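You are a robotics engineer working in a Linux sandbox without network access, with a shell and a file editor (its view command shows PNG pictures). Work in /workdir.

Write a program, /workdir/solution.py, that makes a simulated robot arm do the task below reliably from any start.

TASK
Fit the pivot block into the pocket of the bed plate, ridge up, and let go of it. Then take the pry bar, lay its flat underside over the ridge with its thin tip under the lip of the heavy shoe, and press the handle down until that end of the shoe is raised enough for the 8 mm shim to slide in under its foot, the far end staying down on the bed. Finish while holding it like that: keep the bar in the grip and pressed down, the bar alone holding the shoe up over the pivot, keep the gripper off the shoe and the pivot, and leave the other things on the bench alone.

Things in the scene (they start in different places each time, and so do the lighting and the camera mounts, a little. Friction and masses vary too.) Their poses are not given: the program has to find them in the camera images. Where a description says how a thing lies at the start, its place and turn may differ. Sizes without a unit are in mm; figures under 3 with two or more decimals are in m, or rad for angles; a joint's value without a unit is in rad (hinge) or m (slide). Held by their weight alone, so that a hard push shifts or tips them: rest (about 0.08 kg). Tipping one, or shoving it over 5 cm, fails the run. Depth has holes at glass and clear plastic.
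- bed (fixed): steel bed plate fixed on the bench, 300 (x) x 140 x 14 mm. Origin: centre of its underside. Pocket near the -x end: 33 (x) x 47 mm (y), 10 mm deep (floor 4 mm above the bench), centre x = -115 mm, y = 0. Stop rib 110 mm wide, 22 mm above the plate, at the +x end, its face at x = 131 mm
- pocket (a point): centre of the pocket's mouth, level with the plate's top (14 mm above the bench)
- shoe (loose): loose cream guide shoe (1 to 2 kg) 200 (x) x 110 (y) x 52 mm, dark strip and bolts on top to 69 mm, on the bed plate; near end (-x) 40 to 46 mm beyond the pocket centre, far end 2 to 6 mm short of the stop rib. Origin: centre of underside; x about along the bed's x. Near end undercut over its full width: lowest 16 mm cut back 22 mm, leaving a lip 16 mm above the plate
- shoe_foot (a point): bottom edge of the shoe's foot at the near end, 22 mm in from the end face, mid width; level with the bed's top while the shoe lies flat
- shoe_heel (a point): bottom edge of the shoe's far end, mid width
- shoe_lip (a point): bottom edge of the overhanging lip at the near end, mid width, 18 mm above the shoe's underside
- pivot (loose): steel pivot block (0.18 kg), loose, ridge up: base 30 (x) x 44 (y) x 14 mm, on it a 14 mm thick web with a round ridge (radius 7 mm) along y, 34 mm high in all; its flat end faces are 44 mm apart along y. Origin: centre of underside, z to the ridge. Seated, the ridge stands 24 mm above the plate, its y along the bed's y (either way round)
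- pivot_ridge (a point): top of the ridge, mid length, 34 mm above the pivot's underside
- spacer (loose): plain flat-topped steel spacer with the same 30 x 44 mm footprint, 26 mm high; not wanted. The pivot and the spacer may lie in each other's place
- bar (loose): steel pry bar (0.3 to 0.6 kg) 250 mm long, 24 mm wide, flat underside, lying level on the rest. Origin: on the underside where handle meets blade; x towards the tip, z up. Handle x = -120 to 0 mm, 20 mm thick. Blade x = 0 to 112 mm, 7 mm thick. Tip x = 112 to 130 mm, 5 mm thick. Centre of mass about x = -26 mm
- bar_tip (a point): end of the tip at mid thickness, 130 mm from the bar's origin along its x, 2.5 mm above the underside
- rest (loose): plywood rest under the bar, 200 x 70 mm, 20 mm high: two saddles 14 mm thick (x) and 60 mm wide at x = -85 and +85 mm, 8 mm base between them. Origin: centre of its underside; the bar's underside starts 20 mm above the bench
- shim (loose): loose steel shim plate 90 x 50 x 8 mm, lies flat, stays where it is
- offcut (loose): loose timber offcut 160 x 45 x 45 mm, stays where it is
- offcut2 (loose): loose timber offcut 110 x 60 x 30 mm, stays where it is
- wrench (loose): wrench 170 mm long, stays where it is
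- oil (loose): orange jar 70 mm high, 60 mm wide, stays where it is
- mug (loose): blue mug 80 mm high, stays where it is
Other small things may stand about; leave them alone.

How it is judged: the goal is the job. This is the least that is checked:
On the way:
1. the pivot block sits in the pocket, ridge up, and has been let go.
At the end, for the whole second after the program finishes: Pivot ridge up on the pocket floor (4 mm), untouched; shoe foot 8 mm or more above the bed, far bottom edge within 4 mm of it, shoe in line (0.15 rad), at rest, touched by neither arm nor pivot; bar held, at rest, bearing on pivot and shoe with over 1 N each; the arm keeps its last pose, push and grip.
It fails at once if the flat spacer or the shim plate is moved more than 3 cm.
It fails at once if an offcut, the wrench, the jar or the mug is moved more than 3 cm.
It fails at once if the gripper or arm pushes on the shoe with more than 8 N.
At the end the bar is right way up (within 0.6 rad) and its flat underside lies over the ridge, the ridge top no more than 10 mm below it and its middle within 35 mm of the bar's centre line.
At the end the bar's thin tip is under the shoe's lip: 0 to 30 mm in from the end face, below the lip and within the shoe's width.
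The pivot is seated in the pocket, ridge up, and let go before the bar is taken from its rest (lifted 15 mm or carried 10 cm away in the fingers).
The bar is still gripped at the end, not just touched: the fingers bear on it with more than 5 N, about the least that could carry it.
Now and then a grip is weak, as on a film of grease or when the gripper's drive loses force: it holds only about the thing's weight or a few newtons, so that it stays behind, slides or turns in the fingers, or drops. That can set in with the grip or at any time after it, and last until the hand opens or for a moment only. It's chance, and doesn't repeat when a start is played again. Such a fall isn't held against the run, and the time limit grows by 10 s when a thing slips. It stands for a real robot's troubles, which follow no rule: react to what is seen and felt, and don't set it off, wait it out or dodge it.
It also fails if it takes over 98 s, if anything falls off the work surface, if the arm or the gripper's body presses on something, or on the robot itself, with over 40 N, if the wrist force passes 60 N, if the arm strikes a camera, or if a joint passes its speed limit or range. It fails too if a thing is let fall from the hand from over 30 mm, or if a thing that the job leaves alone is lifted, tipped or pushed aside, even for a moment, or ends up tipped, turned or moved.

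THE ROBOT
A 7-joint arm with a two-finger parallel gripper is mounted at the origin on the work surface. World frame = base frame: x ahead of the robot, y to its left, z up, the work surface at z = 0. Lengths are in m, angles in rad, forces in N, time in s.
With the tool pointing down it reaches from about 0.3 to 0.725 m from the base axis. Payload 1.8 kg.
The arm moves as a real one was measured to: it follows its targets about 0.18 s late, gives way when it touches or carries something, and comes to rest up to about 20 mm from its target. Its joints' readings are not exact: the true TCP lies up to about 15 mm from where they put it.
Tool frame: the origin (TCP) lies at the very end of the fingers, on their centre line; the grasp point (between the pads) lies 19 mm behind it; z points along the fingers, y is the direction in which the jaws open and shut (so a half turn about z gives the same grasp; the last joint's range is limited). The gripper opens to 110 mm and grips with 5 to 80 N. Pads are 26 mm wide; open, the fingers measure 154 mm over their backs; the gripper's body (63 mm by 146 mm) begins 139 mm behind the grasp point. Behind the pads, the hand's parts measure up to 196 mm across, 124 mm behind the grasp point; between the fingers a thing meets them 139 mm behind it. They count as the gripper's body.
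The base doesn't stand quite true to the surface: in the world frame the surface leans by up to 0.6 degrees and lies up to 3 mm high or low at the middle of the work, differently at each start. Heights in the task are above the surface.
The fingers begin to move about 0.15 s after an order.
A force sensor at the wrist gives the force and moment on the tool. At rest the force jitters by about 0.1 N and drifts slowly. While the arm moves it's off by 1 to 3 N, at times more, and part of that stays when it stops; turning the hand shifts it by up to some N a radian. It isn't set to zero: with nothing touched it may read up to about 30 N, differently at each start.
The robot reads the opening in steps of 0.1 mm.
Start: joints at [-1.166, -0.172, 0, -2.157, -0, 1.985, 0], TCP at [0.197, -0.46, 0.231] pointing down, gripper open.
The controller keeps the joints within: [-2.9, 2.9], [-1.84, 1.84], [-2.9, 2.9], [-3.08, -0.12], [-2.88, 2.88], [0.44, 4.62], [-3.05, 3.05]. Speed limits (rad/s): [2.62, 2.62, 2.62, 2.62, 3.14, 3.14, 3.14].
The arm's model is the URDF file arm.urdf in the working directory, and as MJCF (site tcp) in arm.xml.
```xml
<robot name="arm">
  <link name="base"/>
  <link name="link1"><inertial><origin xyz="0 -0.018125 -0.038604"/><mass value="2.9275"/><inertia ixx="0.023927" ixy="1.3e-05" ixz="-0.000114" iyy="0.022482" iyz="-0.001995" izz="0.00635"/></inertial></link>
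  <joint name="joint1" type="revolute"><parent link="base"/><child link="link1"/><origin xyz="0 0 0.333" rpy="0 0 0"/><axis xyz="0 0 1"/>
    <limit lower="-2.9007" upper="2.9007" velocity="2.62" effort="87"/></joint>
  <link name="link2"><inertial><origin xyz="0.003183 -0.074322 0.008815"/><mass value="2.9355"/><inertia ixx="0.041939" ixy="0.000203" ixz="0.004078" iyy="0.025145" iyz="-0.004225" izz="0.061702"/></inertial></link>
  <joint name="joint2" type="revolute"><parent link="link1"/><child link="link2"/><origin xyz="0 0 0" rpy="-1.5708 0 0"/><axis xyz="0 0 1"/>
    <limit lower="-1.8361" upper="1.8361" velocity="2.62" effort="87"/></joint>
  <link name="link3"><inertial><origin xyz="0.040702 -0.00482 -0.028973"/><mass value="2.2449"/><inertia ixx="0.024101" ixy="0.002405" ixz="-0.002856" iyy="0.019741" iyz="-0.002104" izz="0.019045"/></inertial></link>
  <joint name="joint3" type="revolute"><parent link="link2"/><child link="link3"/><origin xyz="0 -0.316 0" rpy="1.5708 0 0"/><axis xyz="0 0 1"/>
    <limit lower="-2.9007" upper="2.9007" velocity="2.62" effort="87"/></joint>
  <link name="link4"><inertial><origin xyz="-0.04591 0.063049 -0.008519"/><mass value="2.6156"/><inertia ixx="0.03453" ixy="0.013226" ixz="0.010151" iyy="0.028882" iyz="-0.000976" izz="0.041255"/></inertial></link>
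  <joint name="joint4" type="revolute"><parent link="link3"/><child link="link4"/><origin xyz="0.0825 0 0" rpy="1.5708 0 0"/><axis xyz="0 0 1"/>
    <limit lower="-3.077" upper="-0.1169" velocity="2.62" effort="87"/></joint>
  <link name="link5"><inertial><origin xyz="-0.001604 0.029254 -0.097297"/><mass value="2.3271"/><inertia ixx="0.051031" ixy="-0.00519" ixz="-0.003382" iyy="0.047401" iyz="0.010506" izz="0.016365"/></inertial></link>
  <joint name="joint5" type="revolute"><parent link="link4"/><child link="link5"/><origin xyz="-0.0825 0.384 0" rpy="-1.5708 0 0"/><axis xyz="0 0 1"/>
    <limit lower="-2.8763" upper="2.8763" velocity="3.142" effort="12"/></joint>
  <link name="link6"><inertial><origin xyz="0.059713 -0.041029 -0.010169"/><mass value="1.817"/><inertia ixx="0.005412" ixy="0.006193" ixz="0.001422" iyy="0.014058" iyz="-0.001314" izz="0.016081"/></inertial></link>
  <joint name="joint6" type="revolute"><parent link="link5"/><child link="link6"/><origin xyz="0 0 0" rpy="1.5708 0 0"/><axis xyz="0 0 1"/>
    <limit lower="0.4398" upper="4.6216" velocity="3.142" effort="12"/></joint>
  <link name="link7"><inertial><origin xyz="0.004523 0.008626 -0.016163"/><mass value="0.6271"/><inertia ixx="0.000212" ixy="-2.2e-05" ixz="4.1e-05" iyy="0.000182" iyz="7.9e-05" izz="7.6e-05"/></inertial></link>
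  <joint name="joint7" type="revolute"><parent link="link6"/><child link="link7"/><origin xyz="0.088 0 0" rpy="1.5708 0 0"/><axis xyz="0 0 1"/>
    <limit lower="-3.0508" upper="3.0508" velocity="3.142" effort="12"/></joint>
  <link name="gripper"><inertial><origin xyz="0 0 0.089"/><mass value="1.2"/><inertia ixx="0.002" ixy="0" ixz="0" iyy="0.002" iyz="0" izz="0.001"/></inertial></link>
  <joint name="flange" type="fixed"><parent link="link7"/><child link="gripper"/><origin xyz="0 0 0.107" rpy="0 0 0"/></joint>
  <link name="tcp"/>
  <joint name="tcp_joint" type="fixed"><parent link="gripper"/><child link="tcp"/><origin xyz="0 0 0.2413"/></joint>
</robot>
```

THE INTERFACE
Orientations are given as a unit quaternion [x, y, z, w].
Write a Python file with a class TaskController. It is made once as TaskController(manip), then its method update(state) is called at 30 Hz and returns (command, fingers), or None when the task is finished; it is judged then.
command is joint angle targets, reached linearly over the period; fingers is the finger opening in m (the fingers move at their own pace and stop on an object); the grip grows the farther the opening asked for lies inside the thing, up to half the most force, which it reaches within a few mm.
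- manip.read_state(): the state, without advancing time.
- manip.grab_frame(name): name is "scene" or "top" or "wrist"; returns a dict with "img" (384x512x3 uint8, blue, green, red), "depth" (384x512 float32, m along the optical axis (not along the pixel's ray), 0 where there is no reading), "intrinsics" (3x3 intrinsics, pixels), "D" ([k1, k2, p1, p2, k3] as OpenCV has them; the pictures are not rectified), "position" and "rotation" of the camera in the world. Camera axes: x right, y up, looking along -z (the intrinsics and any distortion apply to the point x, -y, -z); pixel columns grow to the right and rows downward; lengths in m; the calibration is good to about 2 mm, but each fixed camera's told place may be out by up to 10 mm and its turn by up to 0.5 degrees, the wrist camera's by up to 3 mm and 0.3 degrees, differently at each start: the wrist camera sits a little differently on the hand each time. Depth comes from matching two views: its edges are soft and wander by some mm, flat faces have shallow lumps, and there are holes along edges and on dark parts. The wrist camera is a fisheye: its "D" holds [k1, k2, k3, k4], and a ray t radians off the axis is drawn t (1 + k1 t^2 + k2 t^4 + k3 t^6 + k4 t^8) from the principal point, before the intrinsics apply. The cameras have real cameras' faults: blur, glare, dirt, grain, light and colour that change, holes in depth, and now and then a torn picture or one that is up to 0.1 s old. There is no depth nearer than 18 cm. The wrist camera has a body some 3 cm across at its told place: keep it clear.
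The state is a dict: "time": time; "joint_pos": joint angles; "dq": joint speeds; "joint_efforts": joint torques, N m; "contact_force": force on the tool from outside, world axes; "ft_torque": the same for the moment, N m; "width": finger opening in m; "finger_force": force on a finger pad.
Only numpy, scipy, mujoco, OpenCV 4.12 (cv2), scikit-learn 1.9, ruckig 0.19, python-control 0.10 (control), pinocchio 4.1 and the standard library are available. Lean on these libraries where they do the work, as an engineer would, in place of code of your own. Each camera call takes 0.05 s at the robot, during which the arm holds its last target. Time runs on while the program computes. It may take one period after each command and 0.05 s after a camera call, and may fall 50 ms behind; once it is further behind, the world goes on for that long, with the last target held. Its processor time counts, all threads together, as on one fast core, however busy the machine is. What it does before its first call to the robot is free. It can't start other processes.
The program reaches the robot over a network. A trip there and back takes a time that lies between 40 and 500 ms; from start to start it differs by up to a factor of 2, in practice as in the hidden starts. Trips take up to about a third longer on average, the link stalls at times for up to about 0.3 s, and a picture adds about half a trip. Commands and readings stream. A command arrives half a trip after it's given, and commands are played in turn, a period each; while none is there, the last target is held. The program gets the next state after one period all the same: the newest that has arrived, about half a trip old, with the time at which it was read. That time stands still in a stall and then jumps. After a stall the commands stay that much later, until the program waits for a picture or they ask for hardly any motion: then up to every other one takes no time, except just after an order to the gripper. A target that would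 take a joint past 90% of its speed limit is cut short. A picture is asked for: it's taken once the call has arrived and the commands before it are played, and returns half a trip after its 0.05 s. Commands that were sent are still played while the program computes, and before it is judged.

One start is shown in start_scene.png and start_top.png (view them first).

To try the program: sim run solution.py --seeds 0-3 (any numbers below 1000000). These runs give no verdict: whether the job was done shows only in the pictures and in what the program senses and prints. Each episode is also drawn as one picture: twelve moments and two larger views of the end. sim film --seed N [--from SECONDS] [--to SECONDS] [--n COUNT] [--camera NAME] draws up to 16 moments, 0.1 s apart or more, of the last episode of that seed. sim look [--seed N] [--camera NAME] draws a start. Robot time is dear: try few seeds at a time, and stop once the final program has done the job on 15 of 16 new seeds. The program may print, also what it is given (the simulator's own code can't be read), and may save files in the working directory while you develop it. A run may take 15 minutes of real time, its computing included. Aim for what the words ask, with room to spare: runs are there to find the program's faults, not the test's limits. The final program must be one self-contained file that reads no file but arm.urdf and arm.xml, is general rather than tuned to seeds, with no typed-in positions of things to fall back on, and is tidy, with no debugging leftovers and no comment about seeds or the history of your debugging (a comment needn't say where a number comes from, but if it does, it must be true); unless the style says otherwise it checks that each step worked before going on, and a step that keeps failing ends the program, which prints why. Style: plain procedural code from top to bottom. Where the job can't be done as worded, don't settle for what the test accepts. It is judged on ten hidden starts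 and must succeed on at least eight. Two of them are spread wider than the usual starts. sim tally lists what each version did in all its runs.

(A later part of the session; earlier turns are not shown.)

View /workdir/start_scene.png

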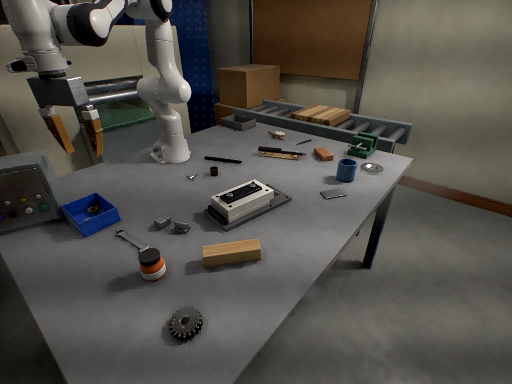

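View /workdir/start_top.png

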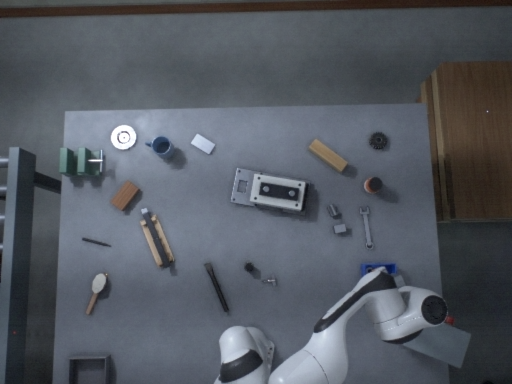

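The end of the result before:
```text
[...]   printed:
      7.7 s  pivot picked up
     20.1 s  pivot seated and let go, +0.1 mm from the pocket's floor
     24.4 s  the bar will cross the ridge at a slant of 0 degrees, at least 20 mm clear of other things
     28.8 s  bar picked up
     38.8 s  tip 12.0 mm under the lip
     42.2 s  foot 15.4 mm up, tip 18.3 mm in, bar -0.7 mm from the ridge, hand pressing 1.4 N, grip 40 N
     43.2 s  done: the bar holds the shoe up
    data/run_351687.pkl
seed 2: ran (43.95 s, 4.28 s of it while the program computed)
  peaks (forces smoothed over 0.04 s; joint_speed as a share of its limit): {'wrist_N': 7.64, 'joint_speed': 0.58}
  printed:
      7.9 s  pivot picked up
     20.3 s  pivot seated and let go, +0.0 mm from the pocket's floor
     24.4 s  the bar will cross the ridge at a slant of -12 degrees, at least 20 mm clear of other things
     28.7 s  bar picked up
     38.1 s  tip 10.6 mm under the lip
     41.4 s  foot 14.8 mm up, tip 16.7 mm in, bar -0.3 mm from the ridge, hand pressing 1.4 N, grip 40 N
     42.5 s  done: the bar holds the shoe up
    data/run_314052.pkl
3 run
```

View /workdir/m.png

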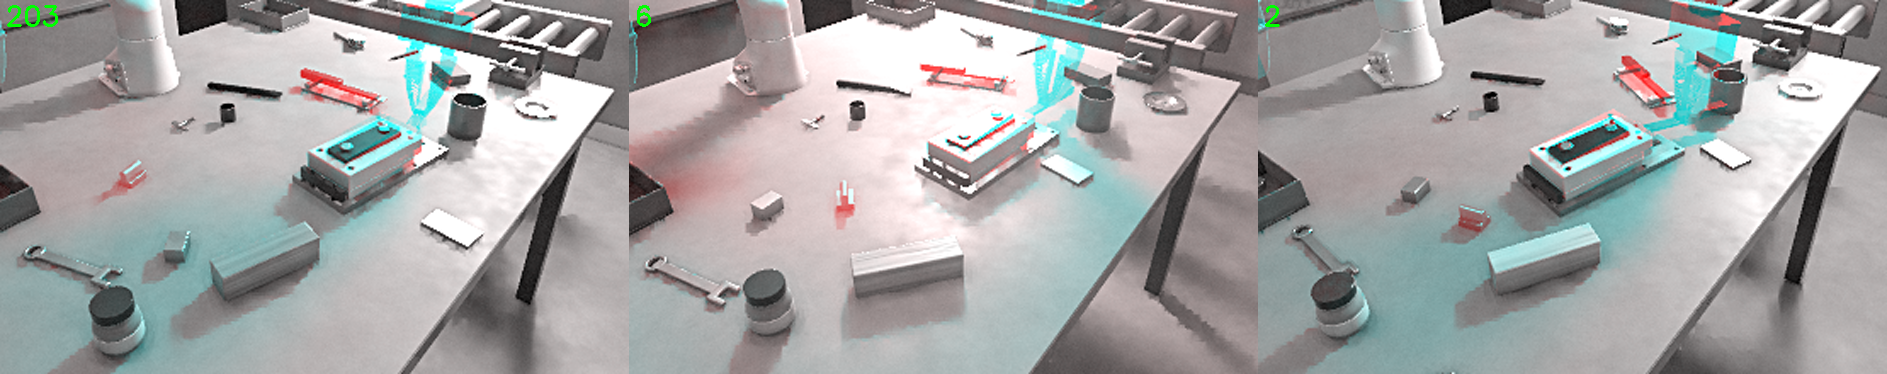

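```bash
cd /workdir && wc -l solution.py && awk 'length>120' solution.py && sed -n 1,420p solution.py
```

```bash
cd /workdir && sed -n 420,800p solution.py
```

```bash
cd /workdir && sed -n 800,1200p solution.py; cat diffs.py; cat ed.py
```

```text
1229 solution.py
"""Seat the pivot block in the bed's pocket, then lever the shoe up with the pry bar.

The top camera gives the rough layout. All fine measurements come from fitting models of
the parts to the wrist camera's depth, close to where they are needed. The arm is a soft
spring with dry friction, so its targets are offset by the torque each motion needs, and
contacts are made by asking for a small force.

Poses are 4x4 matrices in the bench frame: the base frame, levelled and shifted at every
wrist picture so that the bench under the hand is the plane z = 0.
"""
from contextlib import suppress
from types import SimpleNamespace

import cv2
import mujoco
import numpy as np
from scipy import ndimage
from scipy.interpolate import PchipInterpolator
from scipy.optimize import least_squares
from scipy.spatial import KDTree
from scipy.spatial.transform import Rotation
from sklearn.linear_model import RANSACRegressor

RATE = 30
MM = 0.001
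DEG = np.pi / 180

# The arm's servo: springs and dampers at the joints and at the flange.
JOINT_SPRING = np.diag([40, 30, 50, 25, 35, 25, 10.0])
FLANGE_SPRING = np.diag([400, 400, 400, 15, 15, 15.0])
JOINT_DAMPER = np.diag([4, 6, 5, 5, 3, 2, 1.0])
FLANGE_DAMPER = np.diag([37, 37, 37, 2, 2, 2.0])
FRICTION = np.array([0.8, 0.95, 0.9, 0.7, 0.9, 0.74, 0.33])
SAG_TORQUE = np.array([0, -1.85, 0, 0.93, 0.2, 0.15, 0])
EASY_ELBOW, STRAIGHT_ELBOW = -1.15, -0.65  # joint 4; the arm is at full stretch at -0.47
EASY_WRIST = 2.85  # joint 6; the wrist is singular at pi
JOINT_SPEED = 1.8
NEAREST_X = 0.33  # nearer the base than this, a low hand folds the elbow to its limit

# The parts, in their own frames. Boxes are (x0, x1, half width in y, z0, z1[, centre y]) in mm.
SHAPES = {
    "bed": [(-150, 150, 70, 0, 4), (-150, -131.5, 70, 4, 14), (-98.5, 150, 70, 4, 14),
            (-131.5, -98.5, 23.25, 4, 14, 46.75), (-131.5, -98.5, 23.25, 4, 14, -46.75),
            (131, 145, 55, 14, 36)],
    "shoe": [(-78, 100, 55, 0, 16), (-100, 100, 55, 16, 52), (-70, 80, 24, 52, 62),
             (-55, -35, 10, 62, 69), (45, 65, 10, 62, 69)],
    "pivot": [(-15, 15, 22, 0, 14), (-7, 7, 22, 14, 27)],
    "bar": [(-120, 0, 12, 0, 20), (0, 112, 12, 0, 7), (112, 130, 12, 0, 5)],
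    "rest": [(-100, 100, 35, 0, 8), (-92, -78, 30, 8, 20), (78, 92, 30, 8, 20)],
}
RIDGE_RADIUS = 7 * MM
RIDGE_AXIS_Z = 27 * MM
POCKET_X = -115 * MM
POCKET_FLOOR = 4 * MM
PLATE_TOP = 14 * MM
SHOE_X = 28 * MM
REST_TOP = 20 * MM
TIP_X = 130 * MM
LIP_Z = 16 * MM
PIVOT_WIDTH = 44 * MM
PIVOT_WEIGHT = 1.8
BAR_WIDTH = 24 * MM
BAR_WEIGHT = 4.4  # nominal; the servo trim takes up the difference
SHOE_MOMENT = 0.38  # about the ridge, for half the weight of a middling shoe

GRIP_TILTS = np.array([22, 16, 10, 4]) * DEG  # the hand leans back over the handle to keep tip and shoe in view
TIP_DEPTH = 11 * MM  # how far the tip is slid under the lip
FOOT_LIFT = 13.5 * MM  # aimed for; the shim needs 8 mm
PIVOT_OPENING = 58 * MM
BAR_OPENING = 44 * MM
FIRM_GRIP = 30.0  # a sound grip reads 40 N on a finger pad
LEAST_GRIP = 12.0
PAD_GIVE = 12 * MM  # the soft pads close less than this far into what they hold
FORCE_LIMIT = 22.0  # no step needs this much at the wrist
ATTEMPTS = 4

BODY_ROW = 315  # the gripper's body fills the wrist picture below this row


class Failure(Exception):
    """The job cannot be finished; the message says why."""


class Retry(Exception):
    """A step went wrong in a way that calls for a fresh grip; the message says why."""


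# ---------------------------------------------------------------- poses

def pose(x=0.0, y=0.0, z=0.0, yaw=0.0, pitch=0.0, roll=0.0):
    """A pose from a position and turns about z, y, x; a positive pitch dips the x axis."""
    T = np.eye(4)
    T[:3, :3] = Rotation.from_euler("ZYX", [yaw, pitch, roll]).as_matrix()
    T[:3, 3] = x, y, z
    return T


def coords(T):
    """The six numbers that pose() takes."""
    return np.r_[T[:3, 3], Rotation.from_matrix(T[:3, :3]).as_euler("ZYX")]


def apply(T, points):
    return np.asarray(points) @ T[:3, :3].T + T[:3, 3]


def wrap(angle):
    return (angle + np.pi) % (2 * np.pi) - np.pi


inv = np.linalg.inv
DOWN = pose(roll=np.pi)


# ---------------------------------------------------------------- models of the parts

def build_parts():
    """A MuJoCo model of the bench and the parts, used only to cast rays.

    Each piece has a body of its own, which keeps mj_multiRay's culling from clipping corners.
    """
    spec = mujoco.MjSpec()
    spec.worldbody.add_geom(type=mujoco.mjtGeom.mjGEOM_PLANE, size=[0, 0, 1])
    for name, boxes in SHAPES.items():
        body = spec.worldbody.add_body(name=name, mocap=True)
        for x0, x1, half, z0, z1, *y in boxes:
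            piece = body.add_body(pos=np.array([(x0 + x1) / 2, sum(y), (z0 + z1) / 2]) * MM)
            piece.add_geom(type=mujoco.mjtGeom.mjGEOM_BOX, size=np.array([(x1 - x0) / 2, half, (z1 - z0) / 2]) * MM)
    ridge = spec.body("pivot").add_body(pos=[0, 0, RIDGE_AXIS_Z], quat=[1, 1, 0, 0])
    ridge.add_geom(type=mujoco.mjtGeom.mjGEOM_CYLINDER, size=[RIDGE_RADIUS, 22 * MM, 0])
    model = spec.compile()
    return model, mujoco.MjData(model)


PARTS, PARTS_DATA = build_parts()


def cast(layout, eye, rays):
    """Distance along each ray to the parts in layout (name: pose), and the part it hits."""
    PARTS_DATA.mocap_pos[:] = 0, 0, -100
    for name, T in layout.items():
        i = PARTS.body(name).mocapid[0]
        PARTS_DATA.mocap_pos[i] = T[:3, 3]
        mujoco.mju_mat2Quat(PARTS_DATA.mocap_quat[i], T[:3, :3].ravel())
    mujoco.mj_kinematics(PARTS, PARTS_DATA)
    count = rays.size // 3
    geom, distance = np.zeros(count, np.int32), np.zeros(count)
    mujoco.mj_multiRay(PARTS, PARTS_DATA, eye, rays.ravel(), None, True, -1, geom, distance, None, count, 20.0)
    return distance.reshape(rays.shape[:-1]), PARTS.body_rootid[PARTS.geom_bodyid[geom]].reshape(rays.shape[:-1])


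def model_heights(layout, xy):
    """Height of the parts in layout over each bench point, as seen from far above."""
    eye = np.r_[xy.reshape(-1, 2).mean(0), 10.0]
    rays = np.concatenate([xy, np.zeros_like(xy[..., :1])], -1) - eye
    return (1 - cast(layout, eye, rays)[0]) * eye[2]


# ---------------------------------------------------------------- pictures

RAY_CACHE = {}


def camera_points(name, frame):
    """The frame's depth as points in the camera's axes, and the rays at unit depth."""
    if name not in RAY_CACHE:
        rows, cols = np.indices(frame["depth"].shape)
        pixels = np.stack([cols, rows], -1).reshape(-1, 1, 2).astype(float)
        undistort = cv2.fisheye.undistortPoints if name == "wrist" else cv2.undistortPoints
        flat = undistort(pixels, np.array(frame["intrinsics"]), np.array(frame["D"])).reshape(*rows.shape, 2)
        RAY_CACHE[name] = np.dstack([flat[..., 0], -flat[..., 1], -np.ones(rows.shape)])
    return RAY_CACHE[name] * frame["depth"][..., None], RAY_CACHE[name]


def camera_pose(frame):
    T = np.eye(4)
    T[:3, :3] = Rotation.from_quat(frame["rotation"]).as_matrix()
    T[:3, 3] = frame["position"]
    return T


def levelling(points, centre, tolerance):
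    """The turn about centre and the lift that bring the bench among points to z = 0."""
    near = points[(np.abs(points[:, 2]) < 0.04) & (np.linalg.norm(points[:, :2] - centre[:2], axis=1) < 0.45)]
    if len(near) < 2000:
        return None
    near = near[::len(near) // 2000] - centre
    plane = RANSACRegressor(residual_threshold=tolerance, max_trials=40, random_state=0)
    plane = plane.fit(near[:, :2], near[:, 2]).estimator_
    for _ in range(2):
        on_plane = np.abs(plane.predict(near[:, :2]) - near[:, 2]) < tolerance
        plane.fit(near[on_plane, :2], near[on_plane, 2])
    if on_plane.mean() < 0.35 or np.hypot(*plane.coef_) > 4 * DEG:
        return None
    turn = Rotation.align_vectors([0, 0, 1], [*-plane.coef_, 1])[0].as_matrix()
    return turn, -plane.intercept_ - centre[2]


def levelled(T, turn, lift):
    """A pose turned about its own origin and lifted."""
    T = T.copy()
    T[:3, :3] = turn @ T[:3, :3]
    T[2, 3] += lift
    return T


def hand_mask(frame, mount, width):
    """The wrist picture's pixels that the fingers or the gripper's body may cover."""
    mask = np.zeros(frame["depth"].shape, np.uint8)
    mask[BODY_ROW:] = 1
    for side in (-1, 1):
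        outline = [(x, side * (width / 2 + y), -back) for back in np.linspace(-0.002, 0.12, 8)
                   for x in (-0.016, 0.014) for y in (-0.002, 0.006 + 0.45 * back)]
        seen = apply(inv(mount), outline) * [1, -1, -1]
        pixels = cv2.fisheye.projectPoints(seen[None], np.zeros(3), np.zeros(3),
                                           np.array(frame["intrinsics"]), np.array(frame["D"]))[0]
        cv2.fillConvexPoly(mask, cv2.convexHull(pixels.round().astype(np.int32)), 1)
    return mask > 0


def finger_offset(frame, mount, width):
    """Where along the tool's y the wrist camera sees the middle of the open fingers, or None."""
    points = apply(mount, camera_points("wrist", frame)[0][frame["depth"] > 0])
    pads = points[(np.abs(points[:, 2] + 0.03) < 0.015) & (np.abs(points[:, 0]) < 0.006), 1]
    faces = [pads[np.abs(pads - side * width / 2) < 0.008] for side in (-1, 1)]
    if min(map(len, faces)) < 40:
        return None
    return (np.median(faces[0]) + np.median(faces[1])) / 2


def wrist_view(frame, tool, mount, width):
    """A wrist frame taken at the given tool pose, in the bench frame; None if no bench is seen."""
    points, rays = camera_points("wrist", frame)
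    valid = (frame["depth"] > 0) & ~hand_mask(frame, mount, width)
    level = levelling(apply(tool @ mount, points[valid][::7]), tool[:3, 3], 1.5 * MM)
    if level is None:
        return None
    tool = levelled(tool, *level)
    camera = tool @ mount
    return SimpleNamespace(tool=tool, level=level, eye=camera[:3, 3], rays=rays @ camera[:3, :3].T,
                           depth=frame["depth"], valid=valid, points=apply(camera, points[valid]), cell=2 * MM)


def top_view(frames):
    """The top frames' points over the robot's side of the bench, in the bench frame."""
    points = np.vstack([apply(camera_pose(f), camera_points("top", f)[0][f["depth"] > 0]) for f in frames])
    points = points[(points[:, 0] > 0.15) & (np.hypot(points[:, 0], points[:, 1]) < 0.95) & (points[:, 2] > -0.04)]
    centre = np.array([0.5, 0, 0])
    level = levelling(points, centre, 8 * MM)
    if level is None:
        raise Failure("the top camera does not show the bench")
    return SimpleNamespace(points=(points - centre) @ level[0].T + centre + [0, 0, level[1]], cell=4 * MM)


# ---------------------------------------------------------------- finding parts

def grid(centre, cells, cell):
    """Bench points on a square grid of 2 * cells + 1 a side."""
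    steps = np.arange(-cells, cells + 1) * cell
    return np.stack(np.meshgrid(steps, steps, indexing="ij"), -1) + centre


def height_map(view, centre, cells):
    """Mean height of the view's points in each cell of grid(), and which cells have any."""
    size = 2 * cells + 1
    index = np.round((view.points[:, :2] - centre) / view.cell).astype(int) + cells
    inside = np.all((index >= 0) & (index < size), axis=1)
    flat = index[inside] @ [size, 1]
    count = np.bincount(flat, minlength=size * size).reshape(size, size)
    total = np.bincount(flat, view.points[inside, 2], size * size).reshape(size, size)
    return total / np.maximum(count, 1), count > 0


def search(view, group, centre, radius, yaws, count=1, ground=None):
    """The best places for a group of parts (name: pose) in the view's height map, as (cost, pose).

    The cost is 0 for a perfect match and 1 for bare bench. The parts in ground count as bench.
    """
    half = int(max(np.abs(T[0, 3]) + np.abs(np.array(SHAPES[n][0][:3])).max() * MM for n, T in group.items())
               * 1.15 / view.cell + 0.02 / view.cell)
    reach = int(radius / view.cell)
    heights, seen = height_map(view, centre, half + reach)
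    if ground:
        known = ndimage.maximum_filter(model_heights(ground, grid(centre, half + reach, view.cell)), 3)
        heights[heights < known + 4 * MM] = 0
    shape = model_heights(group, grid(np.zeros(2), half, view.cell)).astype(np.float32)
    margin = ndimage.binary_dilation(shape > MM, iterations=int(0.012 / view.cell)).astype(np.float32)
    shape = cv2.GaussianBlur(shape, (0, 0), 0.9)
    heights = (np.clip(heights, -0.005, shape.max() + 0.015) * seen).astype(np.float32)
    costs = []
    for yaw in yaws:
        turn = cv2.getRotationMatrix2D((half, half), yaw / DEG, 1)
        model, weight = (cv2.warpAffine(a, turn, shape.shape) for a in (shape, margin))
        terms = ((heights ** 2, weight), (heights, -2 * model), ((0.35 + 0.65 * seen).astype(np.float32), model ** 2))
        costs.append(sum(cv2.matchTemplate(a, b, cv2.TM_CCORR) for a, b in terms) / np.sum(model ** 2))
    best_yaw, cost = np.argmin(costs, 0), np.min(costs, 0)
    places = grid(centre, reach, view.cell)
    found = []
    for _ in range(count):
        at = np.unravel_index(np.argmin(cost), cost.shape)
        found.append((cost[at], pose(*places[at], 0, yaws[best_yaw[at]])))
        cost[np.linalg.norm(places - places[at], axis=-1) < 0.035] = np.inf
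    return found


def refine(view, layout_of, names, leeway, clutter=0.0):
    """Fit layout_of(p) to the view's depth around the named parts, starting from p = 0.

    leeway is how far each parameter may plausibly move. Unknown things on the bench count only
    as far as they are taller than clutter. Returns the layout and the share of the named parts'
    pixels, away from their soft edges, that agree with it (0 if hardly any show).
    """
    leeway = np.array(leeway, float)
    p = np.zeros(len(leeway))
    ids = [PARTS.body(name).id for name in names]
    rough = np.isin(cast(layout_of(p), view.eye, view.rays[::4, ::4])[1], ids)
    if np.sum(rough & view.valid[::4, ::4]) < 8:
        return layout_of(p), 0.0
    area = np.kron(ndimage.binary_dilation(rough, iterations=4), np.ones((4, 4), bool)) & view.valid
    fine = max(1, int(np.sqrt(area.sum() / 6000)))
    rows, cols = ndimage.find_objects(area.astype(int))[0]
    for stride, blur, step, cap in ((fine + 2, 4.0, 0.3, 20 * MM), (fine, 2.5, 0.15, 12 * MM)):
        window = np.s_[rows.start:rows.stop:stride, cols.start:cols.stop:stride]
        used = area[window]
        rays, depth = view.rays[window][used], view.depth[window][used]
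        weight = cv2.GaussianBlur(used.astype(float), (0, 0), blur / stride)[used]
        image = np.zeros(used.shape)

        def misfit(p):
            distance, hit = cast(layout_of(p), view.eye, rays)
            error = distance - depth
            image[used] = np.clip(error - np.clip(error, 0, clutter) * (hit == 0), -cap, cap)
            return np.r_[cv2.GaussianBlur(image, (0, 0), blur / stride)[used] / weight / MM, p / leeway]

        def slope(p):
            return np.transpose([(misfit(p + d) - misfit(p - d)) / (2 * d.sum()) for d in np.diag(leeway * step)])

        start = p
        p = start + least_squares(lambda d: misfit(start + d), np.zeros(len(p)), lambda d: slope(start + d),
                                  x_scale=leeway, max_nfev=5).x
    distance, hit = cast(layout_of(p), view.eye, view.rays[window])
    interior = ndimage.binary_erosion(np.isin(hit, ids), iterations=2 if fine == 1 else 1)[used]
    above_bench = view.eye[2] + rays[:, 2] * depth > 2 * MM
    agree = ((np.abs(distance[used] - depth) < 3 * MM) & above_bench)[interior]
    return layout_of(p), float(np.mean(agree)) if len(agree) > 30 else 0.0


def refit(view, name, T, ground):
    """Fit a loose part's whole pose, starting from T; None if it is not there."""
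    turn, clutter = (0.04, 11 * MM) if name == "bar" else (0.15, 0.0)  # the rest's base is 8 mm thick
    corners = np.array([(x, y, box[3]) for box in SHAPES[name] for x in box[:2] for y in (-box[2], box[2])]) * MM
    for enough in (0.85, 0.7):
        start = T
        layout, agreement = refine(view, lambda p: {**ground, name: start @ pose(*p)}, [name],
                                   [5 * MM, 5 * MM, 5 * MM, turn, turn, 0.12], clutter)
        T = layout[name]
        if agreement > enough and apply(T, corners)[:, 2].min() > -5 * MM:
            return T
    return None


def locate(view, name, centre, radius, yaws, rests, ground):
    """Find a loose part that lies in about one of the poses in rests; None if it is not there."""
    guesses = [(cost, T @ rest) for rest in rests
               for cost, T in search(view, {name: rest}, centre, radius, yaws, 1, ground)]
    for _, guess in sorted(guesses, key=lambda guess: guess[0])[:6]:
        T = refit(view, name, guess, ground)
        if T is not None:
            return T
    return None


def track(view, layout, names):
    """Shift and turn a layout on the bench as one piece to fit the view; empty if it does not fit."""
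    anchor = pose(*view.tool[:2, 3])

    def shifted(p):
        shift = anchor @ pose(p[0], p[1], 0, p[2]) @ inv(anchor)
        return {name: shift @ T if name in names else T for name, T in layout.items()}

    layout, agreement = refine(view, shifted, names, [5 * MM, 5 * MM, 0.04])
    return layout if agreement > 0.6 else {}


def obstacles_among(points, bar):
    """The points on things that stand on the bench, leaving out the bar on its rest."""
    on_bar = np.all(np.abs(apply(inv(bar), points)[:, :2]) < [0.145, 0.035], axis=1)
    return points[(points[:, 2] > np.where(on_bar, 0.055, 0.015)) & (points[:, 2] < 0.12)]


def survey(manip):
    """The rough layout of the bench, from the top camera."""
    view = top_view([manip.grab_frame("top") for _ in range(2)])
    middle = np.array([0.5, 0.0])
    turns = np.arange(0, 360, 9) * DEG
    cost, shoe = search(view, {"bed": pose(-SHOE_X), "shoe": pose(z=PLATE_TOP)}, middle, 0.3, turns)[0]
    if cost > 0.25:
        raise Failure("the top camera does not show the bed and shoe")
    cost, rest = search(view, {"bar": pose(z=REST_TOP), "rest": pose()}, middle, 0.5, turns)[0]
    if cost > 0.34:
        raise Failure("the top camera does not show the bar")
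    bed = shoe @ pose(-SHOE_X)
    blocks = [T[:2, 3] for _, T in search(view, {"pivot": pose()}, middle, 0.5, turns[:20:4], 60)
              if T[0, 3] > 0.25 and 0.3 < np.hypot(*T[:2, 3]) < 0.78][:ATTEMPTS]
    heights, seen = height_map(view, middle, 150)
    smooth = ndimage.uniform_filter(heights, 3) / np.maximum(ndimage.uniform_filter(seen * 1.0, 3), 0.1)
    heights = np.where(smooth > 0.04, np.maximum(heights, smooth), smooth)  # smoothing would lower thin rims
    points = np.dstack([grid(middle, 150, view.cell), heights]).reshape(-1, 3)
    return SimpleNamespace(
        fixture={"bed": bed, "shoe": bed @ pose(SHOE_X, 0, PLATE_TOP)}, fixture_measured=False,
        bar_home=rest @ pose(z=REST_TOP), blocks=np.reshape(blocks, (-1, 2)),
        obstacles=obstacles_among(points, rest),
        slant=0.0, offset=0.0, bar_hand=None, empty_force=None, bar_weight=None)


def shift_survey(scene, shift):
    """Move what only the top camera has seen by the error that the wrist camera has revealed."""
    scene.obstacles[:, :2] += shift
    scene.bar_home = pose(*shift) @ scene.bar_home
    scene.fixture = {name: pose(*shift) @ T for name, T in scene.fixture.items()}
```

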